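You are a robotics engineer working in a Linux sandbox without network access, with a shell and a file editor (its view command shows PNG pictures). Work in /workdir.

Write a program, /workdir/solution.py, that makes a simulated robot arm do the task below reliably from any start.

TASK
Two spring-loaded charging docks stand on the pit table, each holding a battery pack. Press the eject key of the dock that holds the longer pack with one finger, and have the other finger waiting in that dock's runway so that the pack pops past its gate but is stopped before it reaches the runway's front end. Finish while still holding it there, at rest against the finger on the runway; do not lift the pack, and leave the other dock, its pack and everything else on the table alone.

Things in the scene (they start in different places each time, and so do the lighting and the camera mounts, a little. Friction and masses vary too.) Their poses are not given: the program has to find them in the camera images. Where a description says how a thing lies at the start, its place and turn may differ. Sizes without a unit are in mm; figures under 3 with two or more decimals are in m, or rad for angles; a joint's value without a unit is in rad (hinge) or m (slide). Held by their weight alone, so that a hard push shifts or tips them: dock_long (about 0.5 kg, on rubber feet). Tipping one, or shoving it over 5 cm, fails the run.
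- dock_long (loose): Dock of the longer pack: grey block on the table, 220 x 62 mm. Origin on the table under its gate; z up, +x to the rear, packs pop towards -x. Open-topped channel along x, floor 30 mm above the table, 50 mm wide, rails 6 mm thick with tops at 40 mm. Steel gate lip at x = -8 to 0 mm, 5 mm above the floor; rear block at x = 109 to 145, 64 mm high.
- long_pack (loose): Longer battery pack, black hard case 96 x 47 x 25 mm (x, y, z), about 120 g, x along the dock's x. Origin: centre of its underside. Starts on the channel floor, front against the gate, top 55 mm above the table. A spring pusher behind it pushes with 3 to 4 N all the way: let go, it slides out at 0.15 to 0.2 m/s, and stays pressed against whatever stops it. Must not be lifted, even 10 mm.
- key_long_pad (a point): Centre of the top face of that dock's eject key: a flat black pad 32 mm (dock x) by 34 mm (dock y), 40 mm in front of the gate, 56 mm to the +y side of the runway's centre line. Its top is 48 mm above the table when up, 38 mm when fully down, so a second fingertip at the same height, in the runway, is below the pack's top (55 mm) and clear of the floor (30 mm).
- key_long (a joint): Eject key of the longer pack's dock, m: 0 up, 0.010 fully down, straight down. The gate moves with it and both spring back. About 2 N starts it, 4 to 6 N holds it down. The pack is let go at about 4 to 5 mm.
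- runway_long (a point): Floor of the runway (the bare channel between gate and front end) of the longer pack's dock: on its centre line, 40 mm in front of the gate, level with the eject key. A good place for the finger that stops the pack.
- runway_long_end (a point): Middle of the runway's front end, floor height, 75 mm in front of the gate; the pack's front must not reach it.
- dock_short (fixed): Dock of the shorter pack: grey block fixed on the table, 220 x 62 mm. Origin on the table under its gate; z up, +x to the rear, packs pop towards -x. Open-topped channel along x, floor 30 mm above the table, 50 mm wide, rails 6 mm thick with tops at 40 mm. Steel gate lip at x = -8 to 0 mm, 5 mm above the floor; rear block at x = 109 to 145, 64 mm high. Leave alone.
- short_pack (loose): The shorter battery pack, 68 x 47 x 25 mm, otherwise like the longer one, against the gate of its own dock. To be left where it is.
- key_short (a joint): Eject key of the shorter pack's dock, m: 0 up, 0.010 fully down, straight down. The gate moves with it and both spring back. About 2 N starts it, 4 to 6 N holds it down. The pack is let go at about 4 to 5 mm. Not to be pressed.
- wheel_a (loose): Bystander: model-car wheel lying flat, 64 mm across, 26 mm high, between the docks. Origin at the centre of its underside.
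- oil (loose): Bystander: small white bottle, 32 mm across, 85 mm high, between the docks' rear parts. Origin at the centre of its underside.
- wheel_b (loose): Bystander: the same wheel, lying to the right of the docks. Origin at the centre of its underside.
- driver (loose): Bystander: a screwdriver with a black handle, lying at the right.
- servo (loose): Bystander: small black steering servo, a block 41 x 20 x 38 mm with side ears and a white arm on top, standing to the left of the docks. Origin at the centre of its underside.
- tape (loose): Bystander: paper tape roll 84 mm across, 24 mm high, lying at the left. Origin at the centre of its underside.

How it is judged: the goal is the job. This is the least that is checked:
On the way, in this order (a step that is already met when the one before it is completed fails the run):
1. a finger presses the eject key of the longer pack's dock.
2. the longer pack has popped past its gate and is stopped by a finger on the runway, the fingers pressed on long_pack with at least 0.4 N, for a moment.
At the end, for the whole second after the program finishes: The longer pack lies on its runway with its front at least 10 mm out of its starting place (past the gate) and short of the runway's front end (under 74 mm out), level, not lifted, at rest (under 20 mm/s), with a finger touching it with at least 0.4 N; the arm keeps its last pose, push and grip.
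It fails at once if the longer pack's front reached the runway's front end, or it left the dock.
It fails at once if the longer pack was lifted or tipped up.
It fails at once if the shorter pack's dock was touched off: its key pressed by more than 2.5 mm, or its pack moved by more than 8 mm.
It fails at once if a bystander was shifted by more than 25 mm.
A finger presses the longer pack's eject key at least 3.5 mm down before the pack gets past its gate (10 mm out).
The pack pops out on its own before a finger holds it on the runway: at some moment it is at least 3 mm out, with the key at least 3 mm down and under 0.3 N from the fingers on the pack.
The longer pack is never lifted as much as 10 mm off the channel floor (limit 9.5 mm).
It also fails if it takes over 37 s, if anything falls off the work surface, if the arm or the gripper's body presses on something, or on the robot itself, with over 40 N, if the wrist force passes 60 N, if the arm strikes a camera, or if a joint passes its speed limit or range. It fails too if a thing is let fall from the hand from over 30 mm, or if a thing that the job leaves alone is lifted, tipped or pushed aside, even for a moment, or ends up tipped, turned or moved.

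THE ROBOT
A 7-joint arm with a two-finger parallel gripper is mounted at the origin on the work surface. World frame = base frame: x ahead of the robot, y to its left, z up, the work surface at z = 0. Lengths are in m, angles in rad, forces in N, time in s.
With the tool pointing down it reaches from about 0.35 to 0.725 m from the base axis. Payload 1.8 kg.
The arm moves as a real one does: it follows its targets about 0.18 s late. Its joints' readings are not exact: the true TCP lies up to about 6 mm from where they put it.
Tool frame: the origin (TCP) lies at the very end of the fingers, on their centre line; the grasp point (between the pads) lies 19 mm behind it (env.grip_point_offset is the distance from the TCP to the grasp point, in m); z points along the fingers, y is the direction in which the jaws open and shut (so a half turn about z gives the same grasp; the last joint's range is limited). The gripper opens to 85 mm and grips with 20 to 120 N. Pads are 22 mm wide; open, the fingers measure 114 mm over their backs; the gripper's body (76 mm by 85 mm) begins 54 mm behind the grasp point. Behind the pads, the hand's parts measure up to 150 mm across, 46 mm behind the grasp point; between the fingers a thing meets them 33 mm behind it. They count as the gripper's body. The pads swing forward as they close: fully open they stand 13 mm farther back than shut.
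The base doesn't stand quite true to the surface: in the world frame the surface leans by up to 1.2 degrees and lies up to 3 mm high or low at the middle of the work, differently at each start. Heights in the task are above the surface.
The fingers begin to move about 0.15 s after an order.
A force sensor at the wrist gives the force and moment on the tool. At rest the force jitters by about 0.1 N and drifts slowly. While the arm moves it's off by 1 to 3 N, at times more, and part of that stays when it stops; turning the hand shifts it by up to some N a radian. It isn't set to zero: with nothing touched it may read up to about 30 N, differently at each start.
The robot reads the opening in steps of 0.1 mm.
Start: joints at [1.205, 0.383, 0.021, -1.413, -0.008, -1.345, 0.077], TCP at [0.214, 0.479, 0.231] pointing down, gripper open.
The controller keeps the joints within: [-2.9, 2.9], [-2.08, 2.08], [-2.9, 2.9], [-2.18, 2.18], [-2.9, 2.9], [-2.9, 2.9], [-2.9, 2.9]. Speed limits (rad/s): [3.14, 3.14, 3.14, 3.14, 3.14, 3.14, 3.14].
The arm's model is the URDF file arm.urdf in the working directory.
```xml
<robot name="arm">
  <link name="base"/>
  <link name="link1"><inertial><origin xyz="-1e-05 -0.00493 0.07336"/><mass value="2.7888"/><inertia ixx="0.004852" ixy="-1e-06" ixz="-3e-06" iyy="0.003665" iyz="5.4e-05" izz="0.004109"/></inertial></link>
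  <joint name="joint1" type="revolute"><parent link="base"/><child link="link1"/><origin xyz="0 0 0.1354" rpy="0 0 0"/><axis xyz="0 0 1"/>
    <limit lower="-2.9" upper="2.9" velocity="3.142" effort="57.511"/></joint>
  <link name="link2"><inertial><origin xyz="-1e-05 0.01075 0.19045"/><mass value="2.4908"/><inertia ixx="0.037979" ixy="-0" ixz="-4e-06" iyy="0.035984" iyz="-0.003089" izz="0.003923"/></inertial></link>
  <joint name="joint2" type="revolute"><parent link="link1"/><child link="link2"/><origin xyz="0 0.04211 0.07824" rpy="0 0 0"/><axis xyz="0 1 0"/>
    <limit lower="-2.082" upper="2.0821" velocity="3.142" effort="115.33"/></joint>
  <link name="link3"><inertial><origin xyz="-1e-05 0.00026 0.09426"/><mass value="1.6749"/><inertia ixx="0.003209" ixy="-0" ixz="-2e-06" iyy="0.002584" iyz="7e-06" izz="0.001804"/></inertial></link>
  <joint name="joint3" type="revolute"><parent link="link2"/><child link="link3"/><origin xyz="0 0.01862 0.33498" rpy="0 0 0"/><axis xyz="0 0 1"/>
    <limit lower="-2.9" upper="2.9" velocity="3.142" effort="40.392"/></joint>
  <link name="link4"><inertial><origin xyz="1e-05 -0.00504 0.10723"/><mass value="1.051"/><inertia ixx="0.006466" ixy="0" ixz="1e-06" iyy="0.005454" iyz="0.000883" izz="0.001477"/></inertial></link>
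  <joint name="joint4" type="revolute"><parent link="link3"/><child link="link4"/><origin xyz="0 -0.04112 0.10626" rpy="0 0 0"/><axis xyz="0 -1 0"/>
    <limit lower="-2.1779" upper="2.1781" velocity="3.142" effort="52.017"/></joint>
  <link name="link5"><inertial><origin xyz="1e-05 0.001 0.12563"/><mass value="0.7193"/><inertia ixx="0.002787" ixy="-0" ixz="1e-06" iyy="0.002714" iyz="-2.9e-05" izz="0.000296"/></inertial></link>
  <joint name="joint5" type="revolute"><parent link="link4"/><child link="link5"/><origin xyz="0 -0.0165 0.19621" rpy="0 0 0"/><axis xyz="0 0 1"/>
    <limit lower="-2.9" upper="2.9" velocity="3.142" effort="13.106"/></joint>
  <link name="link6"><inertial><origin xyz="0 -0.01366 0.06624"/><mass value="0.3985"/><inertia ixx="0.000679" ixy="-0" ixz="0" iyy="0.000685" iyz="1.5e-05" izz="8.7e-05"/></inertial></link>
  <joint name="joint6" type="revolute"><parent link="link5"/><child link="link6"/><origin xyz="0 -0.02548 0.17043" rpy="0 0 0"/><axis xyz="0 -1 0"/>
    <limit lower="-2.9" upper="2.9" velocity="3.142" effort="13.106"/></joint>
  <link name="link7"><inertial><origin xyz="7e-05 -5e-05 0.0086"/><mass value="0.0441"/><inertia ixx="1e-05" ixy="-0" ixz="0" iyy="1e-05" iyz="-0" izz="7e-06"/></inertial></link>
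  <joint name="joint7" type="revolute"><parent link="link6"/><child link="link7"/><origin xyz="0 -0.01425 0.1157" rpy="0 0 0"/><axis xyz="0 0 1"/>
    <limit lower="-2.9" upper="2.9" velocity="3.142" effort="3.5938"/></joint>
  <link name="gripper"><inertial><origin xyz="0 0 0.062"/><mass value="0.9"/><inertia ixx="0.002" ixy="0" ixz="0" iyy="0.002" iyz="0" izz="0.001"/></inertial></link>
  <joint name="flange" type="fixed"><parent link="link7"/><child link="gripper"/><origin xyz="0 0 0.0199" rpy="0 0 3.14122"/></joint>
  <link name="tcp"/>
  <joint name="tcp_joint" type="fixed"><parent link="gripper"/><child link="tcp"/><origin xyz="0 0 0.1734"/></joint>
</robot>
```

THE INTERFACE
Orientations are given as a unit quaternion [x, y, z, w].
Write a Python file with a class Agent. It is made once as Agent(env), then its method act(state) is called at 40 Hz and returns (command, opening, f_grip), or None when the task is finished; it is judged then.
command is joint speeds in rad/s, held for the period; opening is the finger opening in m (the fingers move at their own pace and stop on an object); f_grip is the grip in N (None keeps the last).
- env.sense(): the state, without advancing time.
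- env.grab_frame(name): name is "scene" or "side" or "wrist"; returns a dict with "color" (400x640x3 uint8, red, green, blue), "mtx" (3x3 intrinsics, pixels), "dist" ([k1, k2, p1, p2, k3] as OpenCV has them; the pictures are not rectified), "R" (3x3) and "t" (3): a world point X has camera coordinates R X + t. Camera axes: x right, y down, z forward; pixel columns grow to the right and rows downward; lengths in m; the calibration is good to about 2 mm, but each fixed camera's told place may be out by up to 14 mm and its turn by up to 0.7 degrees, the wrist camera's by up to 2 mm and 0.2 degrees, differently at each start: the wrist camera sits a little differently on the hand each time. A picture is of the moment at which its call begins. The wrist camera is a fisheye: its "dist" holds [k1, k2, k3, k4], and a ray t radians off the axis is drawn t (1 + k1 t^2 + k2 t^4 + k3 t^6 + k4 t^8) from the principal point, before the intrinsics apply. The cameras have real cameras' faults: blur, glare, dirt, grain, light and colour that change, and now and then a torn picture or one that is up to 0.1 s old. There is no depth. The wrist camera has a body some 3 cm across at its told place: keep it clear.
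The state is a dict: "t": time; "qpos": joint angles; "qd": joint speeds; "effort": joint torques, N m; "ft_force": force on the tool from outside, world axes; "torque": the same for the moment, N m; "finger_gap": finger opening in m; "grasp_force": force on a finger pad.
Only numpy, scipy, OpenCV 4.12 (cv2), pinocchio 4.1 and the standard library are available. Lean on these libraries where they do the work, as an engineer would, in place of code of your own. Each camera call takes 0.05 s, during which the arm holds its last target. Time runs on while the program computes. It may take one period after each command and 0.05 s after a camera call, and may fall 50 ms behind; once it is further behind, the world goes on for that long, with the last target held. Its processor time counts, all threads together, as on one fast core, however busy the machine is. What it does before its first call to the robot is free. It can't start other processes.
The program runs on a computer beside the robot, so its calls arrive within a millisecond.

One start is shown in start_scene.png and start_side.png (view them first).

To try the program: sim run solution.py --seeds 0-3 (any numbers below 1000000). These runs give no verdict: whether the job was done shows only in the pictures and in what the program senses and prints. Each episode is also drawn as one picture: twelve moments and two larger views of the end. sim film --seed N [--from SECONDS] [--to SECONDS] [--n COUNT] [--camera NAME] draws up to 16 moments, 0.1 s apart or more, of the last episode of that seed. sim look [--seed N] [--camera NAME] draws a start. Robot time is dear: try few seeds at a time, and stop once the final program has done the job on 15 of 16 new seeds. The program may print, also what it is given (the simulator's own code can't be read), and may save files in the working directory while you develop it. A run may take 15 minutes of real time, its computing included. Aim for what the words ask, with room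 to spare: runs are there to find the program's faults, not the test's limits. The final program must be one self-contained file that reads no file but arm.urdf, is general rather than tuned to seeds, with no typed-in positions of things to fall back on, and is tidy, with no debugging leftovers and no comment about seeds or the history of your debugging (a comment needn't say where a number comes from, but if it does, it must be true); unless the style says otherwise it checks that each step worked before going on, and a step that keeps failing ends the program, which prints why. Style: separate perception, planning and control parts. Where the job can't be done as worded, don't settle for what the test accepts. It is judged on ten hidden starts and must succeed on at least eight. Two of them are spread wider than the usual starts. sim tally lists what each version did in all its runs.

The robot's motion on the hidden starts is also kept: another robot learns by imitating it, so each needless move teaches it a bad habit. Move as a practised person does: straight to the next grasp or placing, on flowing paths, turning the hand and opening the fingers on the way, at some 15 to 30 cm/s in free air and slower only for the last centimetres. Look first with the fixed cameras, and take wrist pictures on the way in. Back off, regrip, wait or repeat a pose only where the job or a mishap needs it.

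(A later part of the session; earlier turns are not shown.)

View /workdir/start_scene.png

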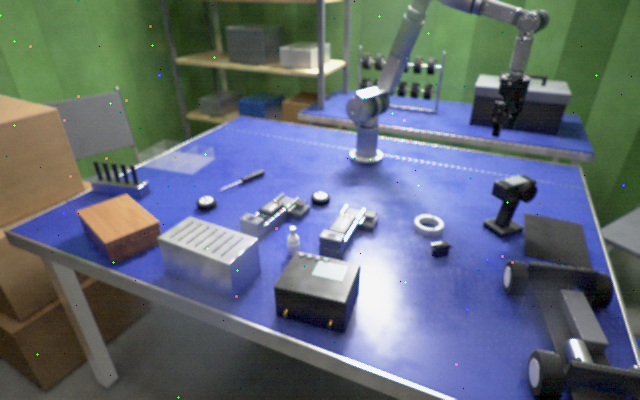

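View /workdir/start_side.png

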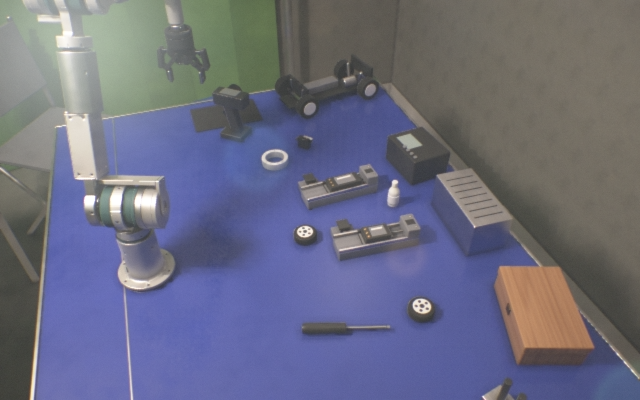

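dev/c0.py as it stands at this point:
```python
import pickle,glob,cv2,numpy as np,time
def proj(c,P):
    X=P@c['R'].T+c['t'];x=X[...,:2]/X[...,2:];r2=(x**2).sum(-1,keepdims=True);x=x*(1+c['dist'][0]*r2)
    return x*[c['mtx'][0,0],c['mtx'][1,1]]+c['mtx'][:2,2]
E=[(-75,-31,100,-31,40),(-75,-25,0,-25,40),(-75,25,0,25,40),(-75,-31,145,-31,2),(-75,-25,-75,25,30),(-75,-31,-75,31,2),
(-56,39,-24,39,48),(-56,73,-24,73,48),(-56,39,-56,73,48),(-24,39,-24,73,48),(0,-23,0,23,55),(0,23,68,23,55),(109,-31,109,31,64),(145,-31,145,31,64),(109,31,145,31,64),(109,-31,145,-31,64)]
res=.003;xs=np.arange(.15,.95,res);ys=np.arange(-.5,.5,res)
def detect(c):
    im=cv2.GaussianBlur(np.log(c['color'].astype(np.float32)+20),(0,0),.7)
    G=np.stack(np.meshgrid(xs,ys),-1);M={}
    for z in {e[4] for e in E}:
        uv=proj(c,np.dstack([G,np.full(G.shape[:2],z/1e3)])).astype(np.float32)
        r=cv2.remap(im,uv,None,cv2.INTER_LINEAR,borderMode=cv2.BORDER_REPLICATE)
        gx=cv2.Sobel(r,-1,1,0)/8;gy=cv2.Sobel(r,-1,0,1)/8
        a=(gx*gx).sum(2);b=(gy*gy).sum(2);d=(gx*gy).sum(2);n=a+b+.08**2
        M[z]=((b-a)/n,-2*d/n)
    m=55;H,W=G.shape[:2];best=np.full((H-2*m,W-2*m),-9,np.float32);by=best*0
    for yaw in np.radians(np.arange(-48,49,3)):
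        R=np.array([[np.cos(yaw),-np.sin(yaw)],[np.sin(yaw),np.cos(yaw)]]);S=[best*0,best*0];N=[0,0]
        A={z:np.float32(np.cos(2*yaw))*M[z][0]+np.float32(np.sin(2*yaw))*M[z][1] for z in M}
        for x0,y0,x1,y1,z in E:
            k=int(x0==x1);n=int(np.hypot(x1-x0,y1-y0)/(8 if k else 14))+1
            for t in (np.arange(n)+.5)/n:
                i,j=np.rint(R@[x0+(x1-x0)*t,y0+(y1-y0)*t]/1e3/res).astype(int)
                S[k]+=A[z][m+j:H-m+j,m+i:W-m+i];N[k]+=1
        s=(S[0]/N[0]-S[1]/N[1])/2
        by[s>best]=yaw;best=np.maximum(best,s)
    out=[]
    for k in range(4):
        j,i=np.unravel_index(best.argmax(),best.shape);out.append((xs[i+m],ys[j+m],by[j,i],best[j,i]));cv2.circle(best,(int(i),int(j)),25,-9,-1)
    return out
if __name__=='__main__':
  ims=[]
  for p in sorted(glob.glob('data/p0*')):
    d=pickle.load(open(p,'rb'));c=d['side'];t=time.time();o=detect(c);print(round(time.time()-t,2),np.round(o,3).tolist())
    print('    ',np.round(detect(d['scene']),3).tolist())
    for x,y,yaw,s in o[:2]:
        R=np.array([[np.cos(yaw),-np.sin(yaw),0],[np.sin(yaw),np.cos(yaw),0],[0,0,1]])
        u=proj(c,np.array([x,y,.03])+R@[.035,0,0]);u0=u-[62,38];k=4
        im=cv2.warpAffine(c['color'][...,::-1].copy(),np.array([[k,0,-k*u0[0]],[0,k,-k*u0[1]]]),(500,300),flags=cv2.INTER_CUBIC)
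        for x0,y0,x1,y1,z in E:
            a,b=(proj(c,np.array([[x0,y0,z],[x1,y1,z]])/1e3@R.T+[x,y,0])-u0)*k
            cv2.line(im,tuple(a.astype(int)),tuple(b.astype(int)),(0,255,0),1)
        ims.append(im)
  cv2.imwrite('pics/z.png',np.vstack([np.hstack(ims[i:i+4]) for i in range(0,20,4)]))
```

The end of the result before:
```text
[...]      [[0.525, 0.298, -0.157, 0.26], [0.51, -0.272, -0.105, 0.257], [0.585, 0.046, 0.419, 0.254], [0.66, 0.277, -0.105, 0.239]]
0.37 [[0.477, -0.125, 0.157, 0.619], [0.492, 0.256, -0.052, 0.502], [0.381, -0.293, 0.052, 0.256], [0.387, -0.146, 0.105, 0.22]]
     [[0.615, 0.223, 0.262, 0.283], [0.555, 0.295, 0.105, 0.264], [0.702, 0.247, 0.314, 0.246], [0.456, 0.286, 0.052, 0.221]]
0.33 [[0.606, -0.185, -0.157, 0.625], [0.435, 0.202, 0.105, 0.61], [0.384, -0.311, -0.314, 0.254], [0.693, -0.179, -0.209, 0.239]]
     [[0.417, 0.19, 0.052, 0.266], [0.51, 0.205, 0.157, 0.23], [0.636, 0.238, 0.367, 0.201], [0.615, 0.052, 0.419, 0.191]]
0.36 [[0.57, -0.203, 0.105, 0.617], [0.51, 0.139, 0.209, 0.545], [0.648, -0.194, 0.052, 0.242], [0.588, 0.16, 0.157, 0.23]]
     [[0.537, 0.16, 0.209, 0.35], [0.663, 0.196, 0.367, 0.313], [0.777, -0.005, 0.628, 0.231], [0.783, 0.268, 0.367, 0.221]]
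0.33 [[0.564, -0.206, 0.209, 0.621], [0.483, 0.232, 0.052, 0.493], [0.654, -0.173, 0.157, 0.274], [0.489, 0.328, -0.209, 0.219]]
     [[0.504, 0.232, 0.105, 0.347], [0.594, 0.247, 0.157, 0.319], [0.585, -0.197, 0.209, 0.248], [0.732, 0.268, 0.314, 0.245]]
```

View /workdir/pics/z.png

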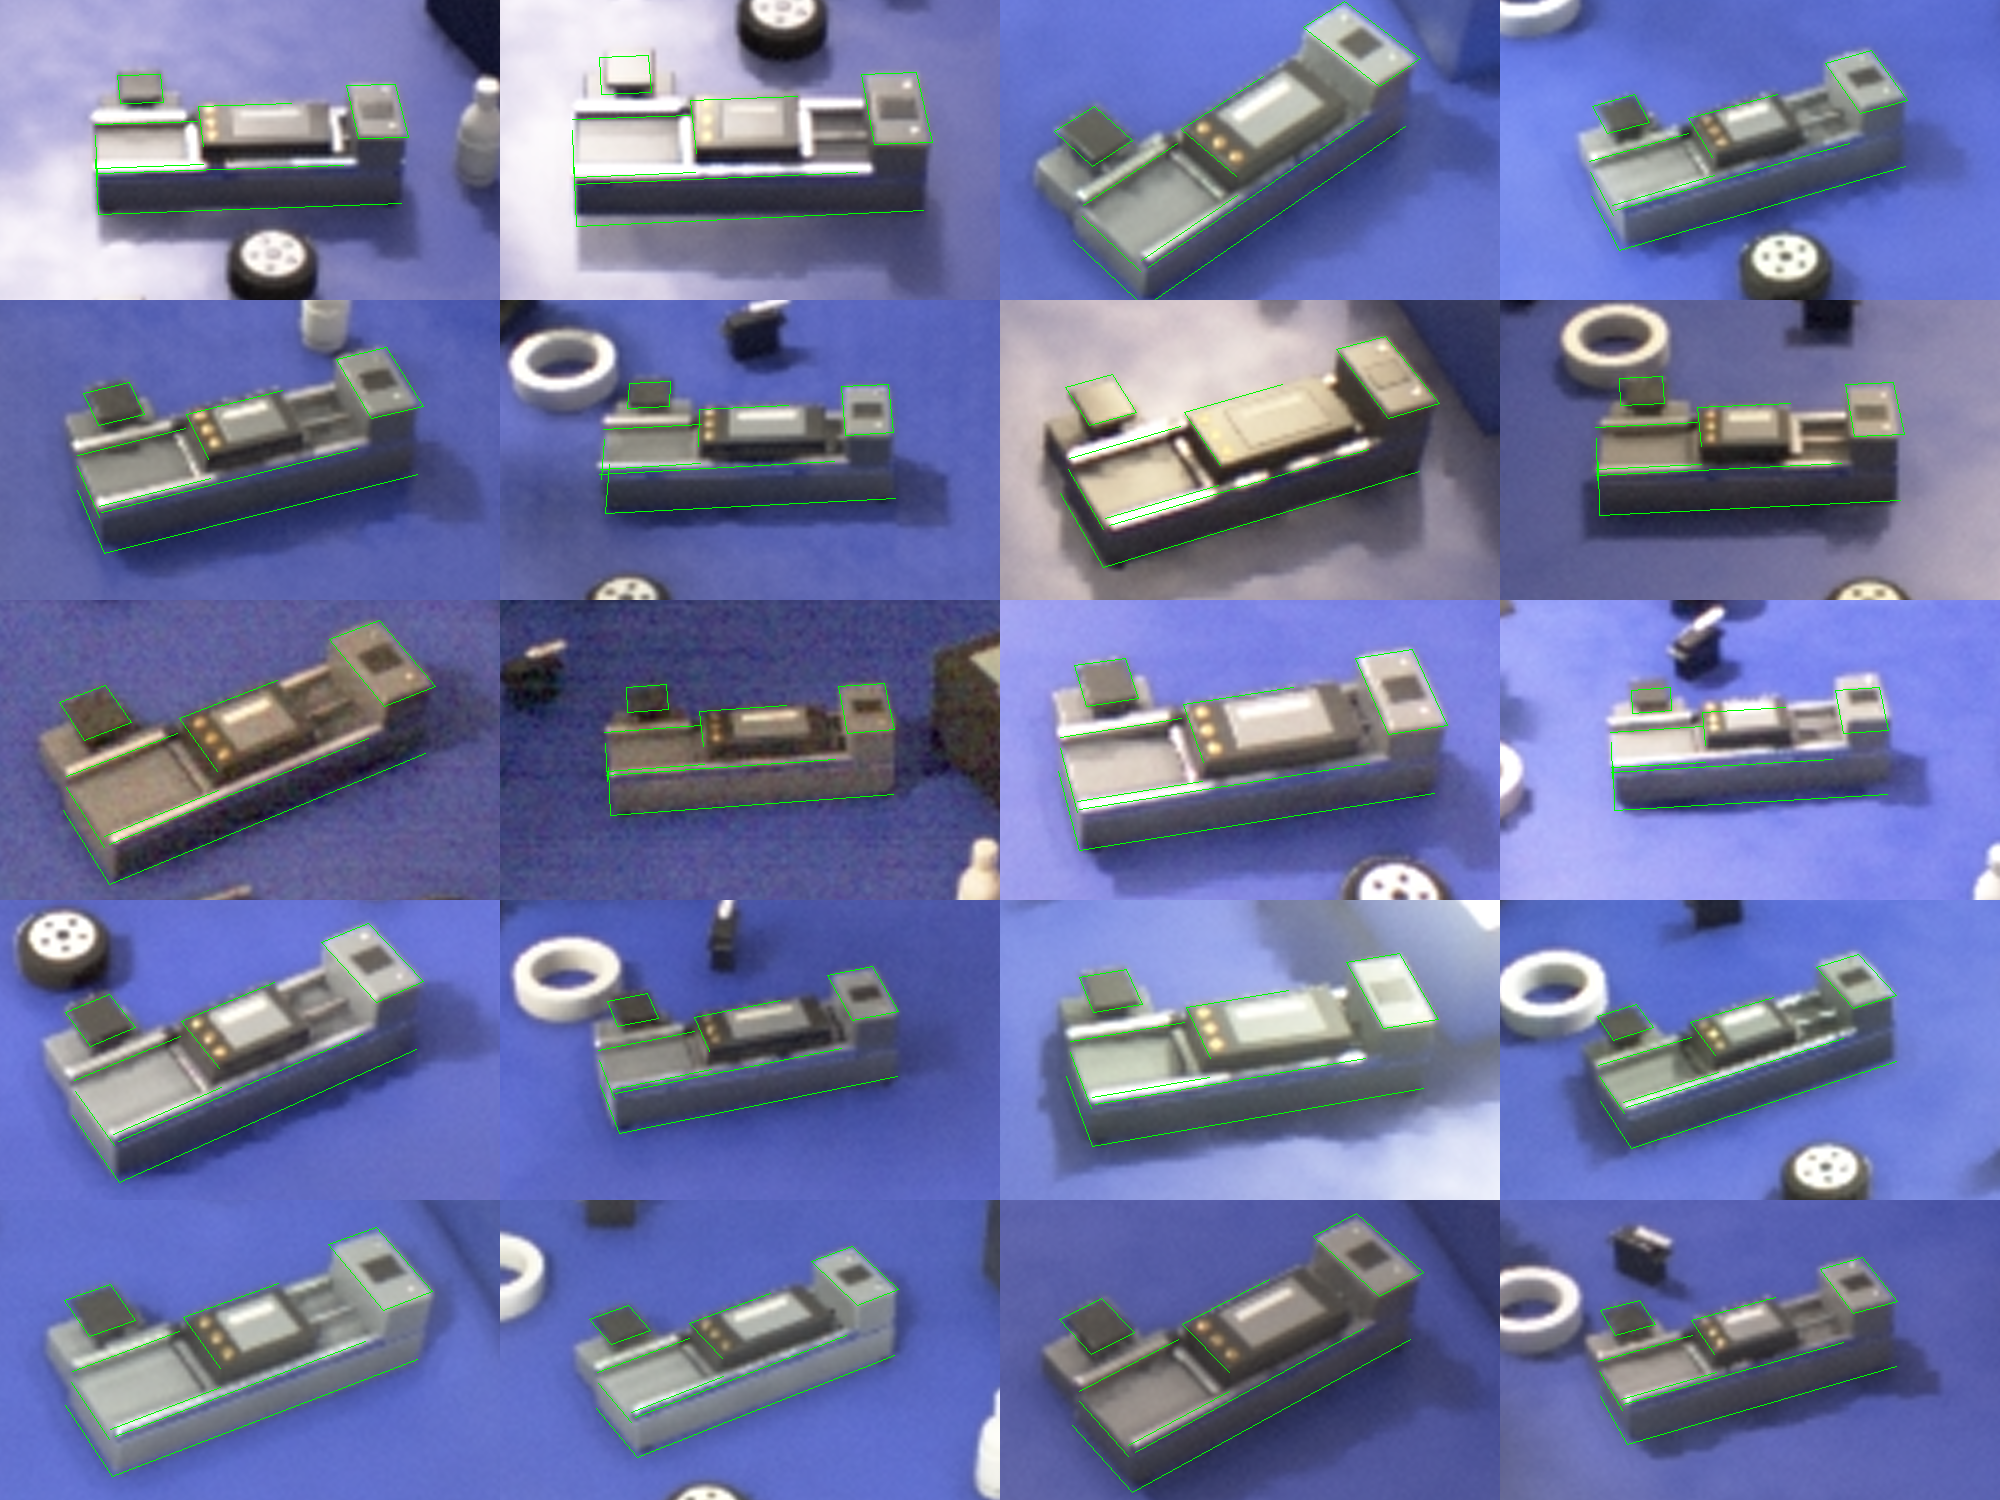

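```bash
cd /workdir; { sed -n '1,/^if __name__/p' dev/c0.py | sed '$d'; cat <<'E'
import pinocchio as pin
class Agent:
    def __init__(s,env):
        s.env=env;s.m=pin.buildModelFromUrdf('arm.urdf');s.d=s.m.createData();s.f=s.m.getFrameId('tcp');s.g=s.run();s.log=[];s.fr=[]
    def fk(s,q):
        pin.framesForwardKinematics(s.m,s.d,q);return s.d.oMf[s.f].copy()
    def step(s,p,yaw):
        T=s.fk(s.q);c,n=np.cos(yaw),np.sin(yaw);R=np.array([[c,n,0],[n,-c,0],[0,0,-1.]])
        e=np.r_[p-T.translation,pin.log3(R@T.rotation.T)]
        J=pin.computeFrameJacobian(s.m,s.d,s.q,s.f,pin.LOCAL_WORLD_ALIGNED);Ji=np.linalg.pinv(J)
        dq=Ji@e+(np.eye(7)-Ji@J)@(-.03*s.q*[0,0,1,0,1,0,0]);dq=np.clip(dq,-.04,.04);s.q=s.q+dq;return dq*40,.045,None
    def run(s):
        s.q=np.array(s.st['qpos']);side=s.env.grab_frame('side');o=detect(side);x,y,yaw,_=o[0]
        T=s.fk(s.q);p=T.translation.copy();y0=np.arctan2(T.rotation[1,0],T.rotation[0,0])
        g=np.array([x,y])+np.array([[np.cos(yaw),-np.sin(yaw)],[np.sin(yaw),np.cos(yaw)]])@[-.04,.028]
        for z,n in((.18,120),(.12,24),(.075,24)):
            b=np.r_[g,z]
            for k in range(1,n+1):
                u=k/n;u=u*u*(3-2*u);yield s.step(p+(b-p)*u,y0+(yaw-y0)*u)
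                if n==120 and k in(60,80,100): s.fr.append((s.env.sense(),s.env.grab_frame('wrist')))
            p=b;y0=yaw
            for k in range(16): yield s.step(p,yaw)
            s.fr.append((s.env.sense(),s.env.grab_frame('wrist')))
        pickle.dump(dict(side=side,o=o,fr=s.fr,log=s.log,side2=s.env.grab_frame('side')),open('/workdir/data/p1_%d.pkl'%int(time.time()*1000),'wb'))
    def act(s,st):
        s.st=st;r=next(s.g,None);s.log.append((st,s.q.copy()));return r
E
} > dev/probe1.py; sim run dev/probe1.py --seeds 10-12
python3 -c "
import pickle,glob,cv2,numpy as np
r=[]
for p in sorted(glob.glob('data/p1*')):
    d=pickle.load(open(p,'rb'));r.append(np.vstack([d['fr'][i][1]['color'][...,::-1] for i in (1,3,4,5)]))
cv2.imwrite('pics/z.png',np.hstack(r))"
```

View /workdir/pics/z.png

```text
seed 10: ran (7.19 s, 0.09 s of it while the program computed)
  peaks (forces smoothed over 0.04 s; joint_speed as a share of its limit): {'wrist_N': 2.13, 'joint_speed': 0.34}
seed 11: ran (7.22 s, 0.12 s of it while the program computed)
  peaks (forces smoothed over 0.04 s; joint_speed as a share of its limit): {'wrist_N': 1.91, 'joint_speed': 0.26}
seed 12: ran (7.24 s, 0.14 s of it while the program computed)
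  peaks (forces smoothed over 0.04 s; joint_speed as a share of its limit): {'wrist_N': 2.39, 'joint_speed': 0.32}
seed 10 drawn, picture: /workdir/pics/film_13_10.png
seed 11 drawn, picture: /workdir/pics/film_13_11.png
seed 12 drawn, picture: /workdir/pics/film_13_12.png
3 run
```

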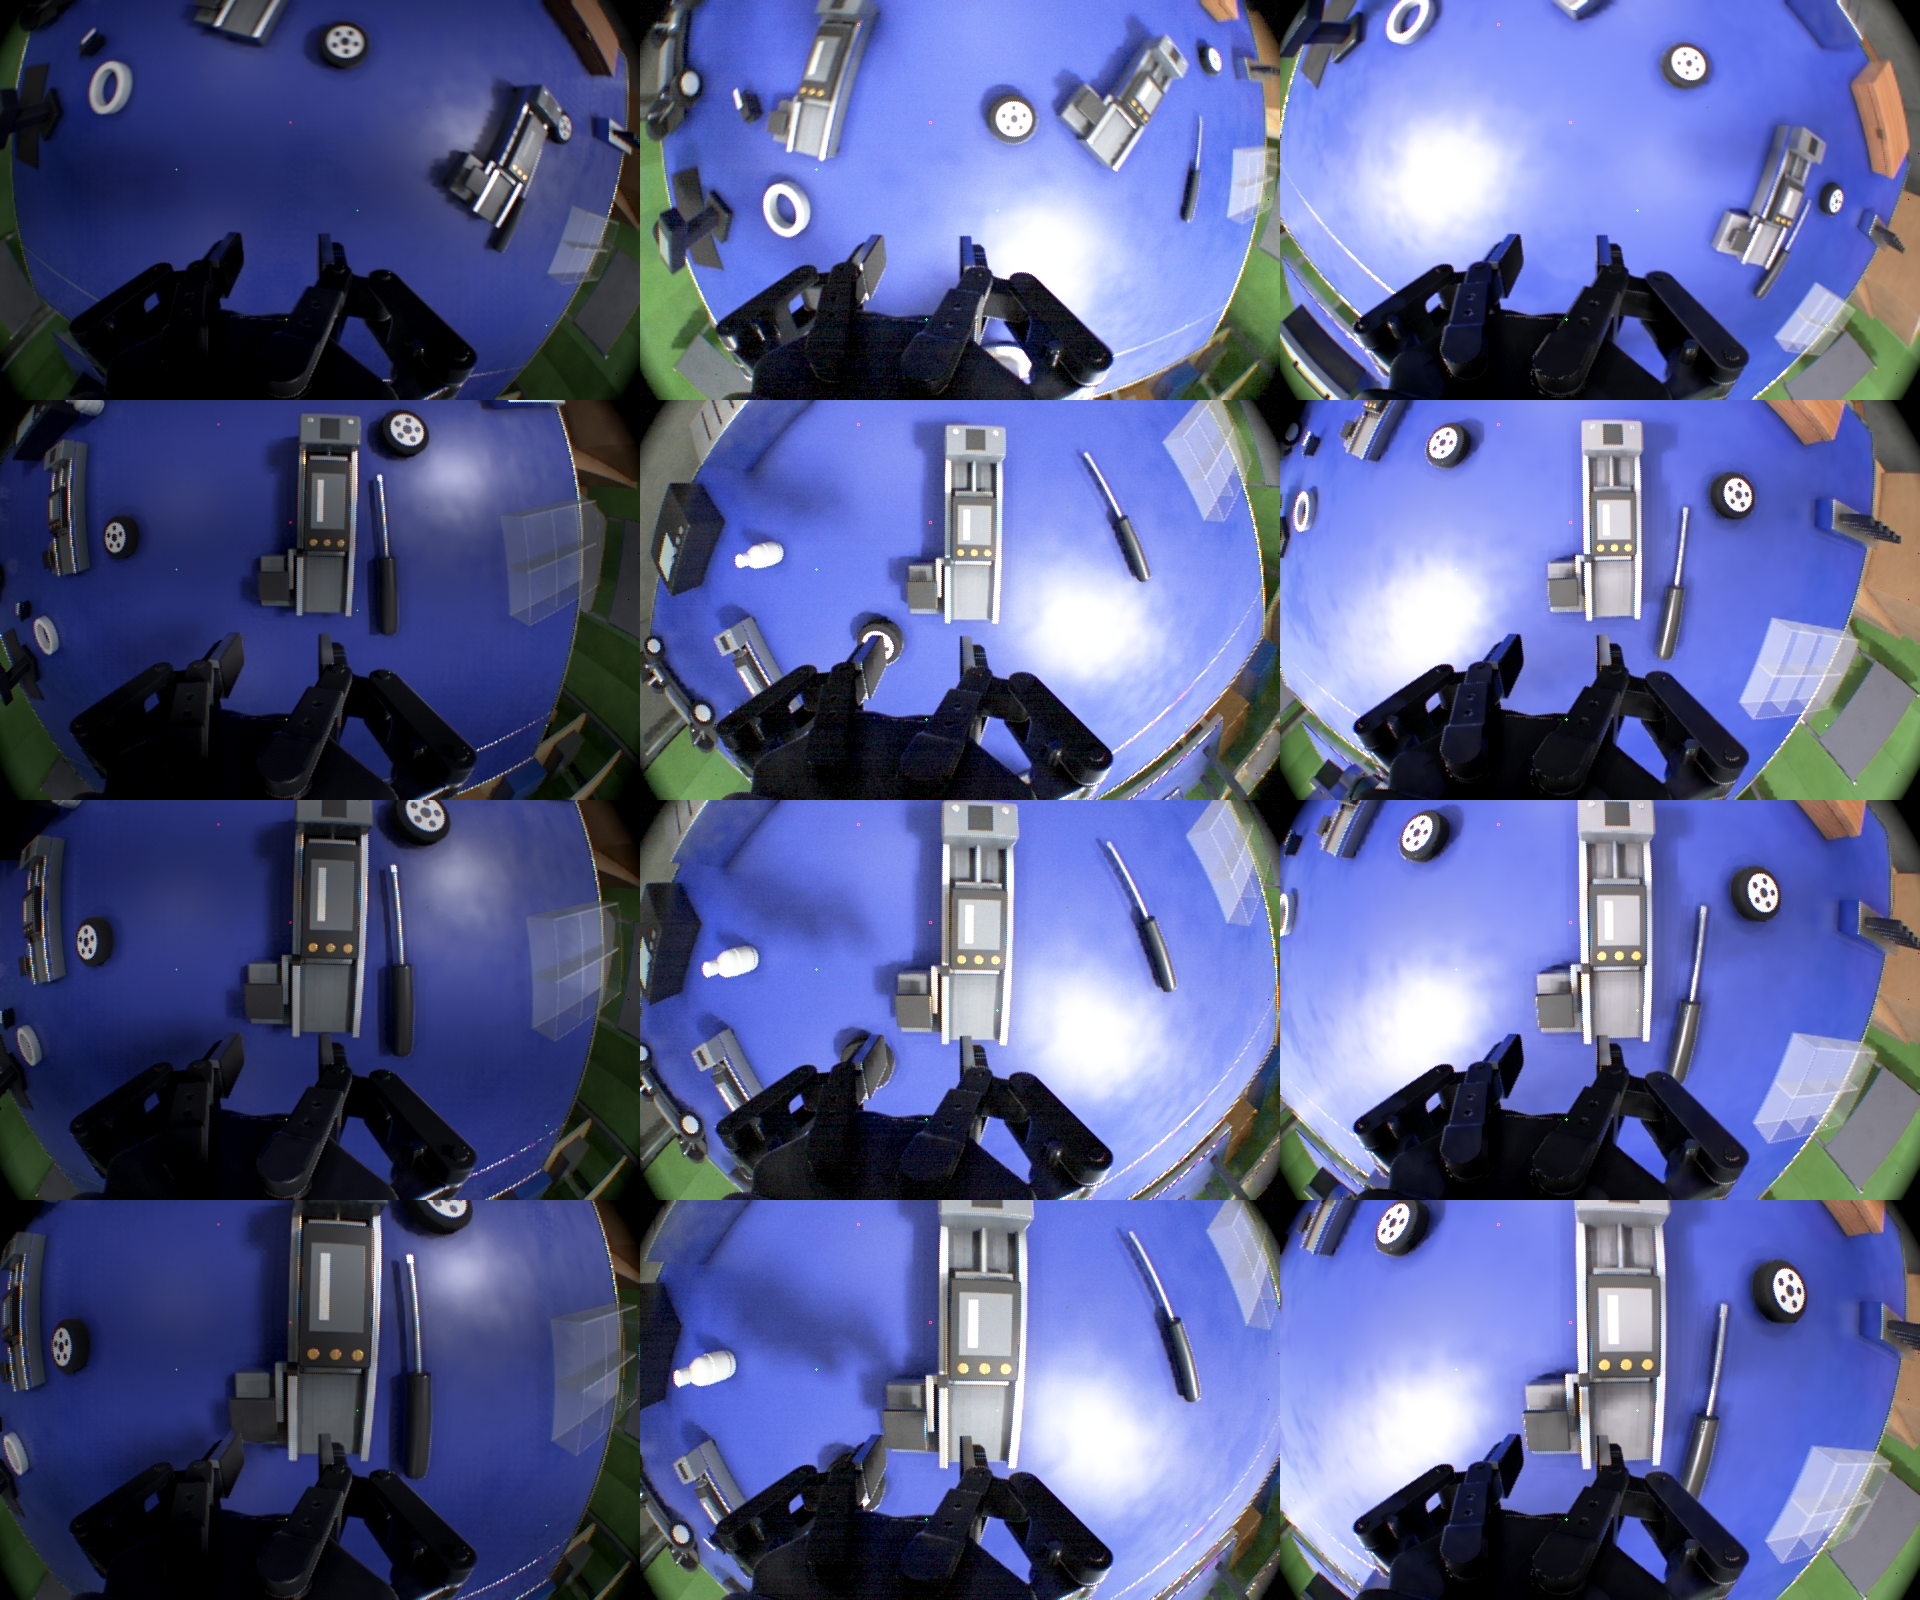

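```bash
cd /workdir; cat > dev/r1.py <<'E'
import pickle,glob,cv2,numpy as np,pinocchio as pin,sys
sys.path.insert(0,'dev');from c0 import E
from scipy.optimize import minimize
from scipy.ndimage import map_coordinates as mc
np.set_printoptions(precision=4,suppress=True,linewidth=170)
def proj(c,P):
    X=P@c['R'].T+c['t'];r=np.linalg.norm(X[...,:2],axis=-1,keepdims=True);t=np.arctan2(r,X[...,2:]);k=c['dist']
    return X[...,:2]/r*t*(1+k[0]*t**2+k[1]*t**4+k[2]*t**6)*[c['mtx'][0,0],c['mtx'][1,1]]+c['mtx'][:2,2]
def W(p,P):
    c,s=np.cos(p[3]/100),np.sin(p[3]/100);return (P@np.array([[c,s,0],[-s,c,0],[0,0,1]])+p[:3])/1e3
E=[e for e in E if e[4]>2]+[(-75,31,-20,31,40),(0,31,100,31,40),(0,-23.5,68,-23.5,55)]
P=np.array([[x0+(x1-x0)*t,y0+(y1-y0)*t,z] for x0,y0,x1,y1,z in E for t in np.linspace(.1,.9,10)]);N=np.array([[x0==x1,x0!=x1,0] for x0,y0,x1,y1,z in E for t in range(10)])*1.
rows=[]
for f in sorted(glob.glob('data/p1*'))[:2]:
    d=pickle.load(open(f,'rb'));x,y,yaw,_=d['o'][0];p=np.array([x*1e3,y*1e3,0,yaw*100]);print(p)
    for i in (3,4,5):
        c=d['fr'][i][1];g=np.log(c['color'].astype(np.float32)+20)
        for sg in(3,1.5,.7):
            b=cv2.GaussianBlur(g,(0,0),sg)
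            def cost(p):
                v=[np.stack([mc(b[...,k],proj(c,W(p,P+s*N)).T[::-1],order=1) for k in range(3)]) for s in(-.5,.5)];e=np.linalg.norm(v[0]-v[1],axis=0)*sg
                return -np.mean(e/(e+.2))
            if sg==3 and i==3:
                p=min((p+[a,bb,0,0] for a in range(-24,25,3) for bb in range(-24,25,3)),key=cost)
            p=minimize(cost,p,method='Nelder-Mead',options=dict(initial_simplex=p+np.vstack([np.zeros(4),np.eye(4)*2]),xatol=.05)).x
        print(i,p)
        if i==4:
          for z in(55,30,64) if not rows else (55,64):
            G=np.stack(np.meshgrid(np.arange(-90,160,1/6),np.arange(90,-45,-1/6),[z]),-1)[:,:,0]
            im=cv2.remap(c['color'][...,::-1].copy(),proj(c,W(p,G)).astype(np.float32),None,cv2.INTER_CUBIC)
            if len(rows)<3: im=cv2.convertScaleAbs(im,alpha=1.8)
            for v in range(-90,160,10): cv2.line(im,((v+90)*6,0),((v+90)*6,810),(0,200,0),1) if v%20==0 else 0;cv2.putText(im,str(v),((v+90)*6,12),0,.45,(0,255,255))
            for v in range(-40,90,10): cv2.line(im,(0,(90-v)*6),(1500,(90-v)*6),(0,200,0),1) if v%20==0 else 0;cv2.putText(im,str(v),(0,(90-v)*6),0,.45,(0,255,255))
            rows.append(im)
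cv2.imwrite('pics/z.png',np.vstack([rows[0],rows[3]]));cv2.imwrite('pics/z2.png',np.vstack([rows[1],rows[4]]))
m=pin.buildModelFromUrdf('arm.urdf');da=m.createData();f=m.getFrameId('tcp')
def fk(q): pin.framesForwardKinematics(m,da,q);return da.oMf[f].translation.copy()*1e3
for st,q in d['log'][::4]: print('%.3f'%st['t'],fk(q).round(1),(fk(st['qpos'])-fk(q)).round(1),st['ft_force'].round(1),round(st['finger_gap'],4))
E
python3 dev/r1.py
```

View /workdir/pics/z.png

View /workdir/pics/z2.png

```text
[ 414.    -281.       0.     -20.944]
3 [ 416.4174 -287.9001    0.6625  -22.7564]
4 [ 416.6458 -288.2356    0.1878  -22.6984]
5 [ 415.8678 -288.1909    0.0869  -22.098 ]
[ 468.     -176.        0.      -68.0678]
3 [ 458.0655 -182.0982   -7.4478  -69.0032]
4 [ 458.6297 -182.3588   -7.1215  -68.8779]
5 [ 458.7624 -182.159    -6.2399  -68.9057]
0.000 [211.2 478.2 229.6] [-0.   0.1 -0. ] [-9.5  6.  -7.2] 0.0853
0.275 [212.4 475.2 229.3] [-1.3  3.3  0.5] [-9.3  5.4 -8. ] 0.0853
0.375 [215.  468.6 228.8] [-2.2 10.3  2. ] [-9.   6.3 -6.9] 0.0798
0.475 [219.1 458.5 227.9] [-4.3 17.   2.7] [-10.1   6.3  -8.2] 0.0663
0.575 [224.4 445.2 226.9] [-6.9 23.4  3.4] [-8.9  7.4 -8.1] 0.0516
0.675 [230.9 429.  225.5] [-10.4  30.    4. ] [-9.1  6.6 -8.9] 0.045
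0.775 [238.4 410.2 224. ] [-13.2  36.    4.5] [-9.   6.5 -8.2] 0.045
0.875 [246.9 389.  222.3] [-13.2  40.3   5.2] [-8.5  4.9 -7.4] 0.045
0.975 [256.2 365.8 220.4] [-14.5  44.7   5.7] [-9.2  5.3 -6.9] 0.045
1.075 [266.2 340.7 218.3] [-16.   48.8   6.1] [-10.1   6.6  -7.7] 0.045
1.175 [276.9 314.  216.1] [-17.2  52.2   6.5] [-10.    5.9  -9.1] 0.045
1.275 [288.1 286.1 213.9] [-18.   55.    6.9] [-10.9   7.8  -7.9] 0.045
1.375 [299.7 257.2 211.5] [-18.8  57.3   7.1] [-10.7   4.6  -8.9] 0.045
1.475 [311.6 227.5 209.1] [-19.4  58.9   7.3] [-9.3  4.8 -8.5] 0.045
1.575 [323.6 197.4 206.6] [-20.   59.9   7.4] [-11.8   5.6  -5.8] 0.045
1.675 [335.8 167.  204.2] [-20.6  60.1   7.5] [-10.9   6.8  -7. ] 0.045
1.825 [347.9 136.7 201.7] [-14.8  45.7   7. ] [-10.2   4.8  -5.3] 0.045
1.925 [359.9 106.8 199.2] [-18.1  51.9   7.3] [-10.1   5.5  -8.7] 0.045
2.025 [371.7  77.4 196.9] [-21.5  61.3   8.1] [-11.1   8.9  -7.3] 0.045
2.125 [383.1  49.  194.5] [-19.7  56.2   8. ] [-8.4  6.1 -7.1] 0.045
2.225 [394.1  21.6 192.3] [-21.8  52.5   6.5] [-12.2   6.6  -9. ] 0.045
2.375 [404.4  -4.2 190.2] [-17.   40.4   5.6] [-8.5  6.7 -7.6] 0.045
2.475 [414.2 -28.4 188.2] [-19.6  46.3   5.7] [-10.    5.7  -6.2] 0.045
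2.575 [423.1 -50.7 186.4] [-19.7  45.7   5.6] [-10.6   6.5  -6.6] 0.045
2.675 [431.1 -70.7 184.8] [-18.6  40.9   5.6] [-10.8   7.3  -7.3] 0.045
2.775 [438.1 -88.2 183.3] [-17.   33.3   5.5] [-9.2  6.5 -5.3] 0.045
2.925 [ 444.1 -103.   182.1] [-11.6  21.8   4.7] [-10.1   7.   -6.1] 0.045
3.025 [ 448.8 -114.7  181.2] [-11.7  21.    4.4] [-9.6  7.8 -6.9] 0.045
3.125 [ 452.1 -123.1  180.5] [-10.3  15.6   4.2] [-10.5   7.   -6.7] 0.045
3.225 [ 454.1 -127.9  180.1] [-7.9  9.8  3.6] [-9.9  6.5 -7.4] 0.045
3.325 [ 454.5 -129.1  180. ] [-5.1  2.6  3. ] [-9.7  7.2 -7.7] 0.045
3.425 [ 454.5 -129.1  180. ] [-2.  -1.6  2.6] [-9.7  7.6 -7. ] 0.045
3.525 [ 454.5 -129.1  180. ] [ 0.  -2.6  2.2] [-10.2   7.5  -6.5] 0.045
3.625 [ 454.5 -129.1  180. ] [ 0.9 -3.   1.3] [-10.    7.5  -6.9] 0.045
3.725 [ 454.5 -129.1  179.7] [ 1.9 -3.   1. ] [-10.8   8.   -7.4] 0.045
3.875 [ 454.5 -129.1  173.3] [ 3.2 -3.5  8.7] [-10.3   8.   -7. ] 0.045
3.975 [ 454.5 -129.1  161. ] [ 3.  -3.5 18.9] [-10.1   8.1  -6.2] 0.045
4.075 [ 454.5 -129.1  146.3] [ 2.5 -3.2 27.9] [-10.1   6.9  -6.3] 0.045
4.175 [ 454.5 -129.1  132.3] [ 1.3 -3.1 30.6] [-11.3   7.4  -8.1] 0.045
4.275 [ 454.5 -129.1  122.6] [ 1.3 -2.8 26.9] [-11.    8.3  -9.4] 0.045
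4.375 [ 454.5 -129.1  120. ] [ 1.2 -2.8 17.1] [-9.3  7.4 -7.4] 0.045
4.475 [ 454.5 -129.1  120. ] [ 1.3 -2.9  8.4] [-10.1   8.4  -7.2] 0.045
4.575 [ 454.5 -129.1  120. ] [ 1.5 -3.1  4.5] [-10.6   8.1  -7.8] 0.045
4.675 [ 454.5 -129.1  120. ] [ 1.7 -3.2  2.9] [-10.4   7.5  -7.3] 0.045
4.775 [ 454.5 -129.1  119.8] [ 1.7 -3.2  2.2] [-10.5   8.1  -7.2] 0.045
4.925 [ 454.5 -129.1  115. ] [ 1.7 -3.2  6. ] [-10.2   7.9  -7.2] 0.045
5.025 [ 454.5 -129.1  105.8] [ 1.9 -3.2 13.9] [-10.5   7.2  -7. ] 0.045
5.125 [ 454.5 -129.1   94.7] [ 2.2 -3.4 20.4] [-11.2   8.5  -5.9] 0.045
5.225 [ 454.5 -129.1   84.3] [ 2.2 -3.1 22.2] [-10.3   8.7  -7.7] 0.045
5.325 [ 454.5 -129.1   76.9] [ 2.  -3.1 19.2] [-11.2   8.1  -7.2] 0.045
5.425 [ 454.5 -129.1   75. ] [ 1.9 -3.  11.7] [-10.1   8.   -6.8] 0.045
5.525 [ 454.5 -129.1   75. ] [ 1.8 -3.   5.5] [-9.8  8.1 -7.5] 0.045
5.625 [ 454.5 -129.1   75. ] [ 1.9 -3.1  3. ] [-10.5   7.6  -7.3] 0.045
5.725 [ 454.5 -129.1   75. ] [ 2.1 -3.2  2.1] [-10.4   7.3  -7.1] 0.045
```

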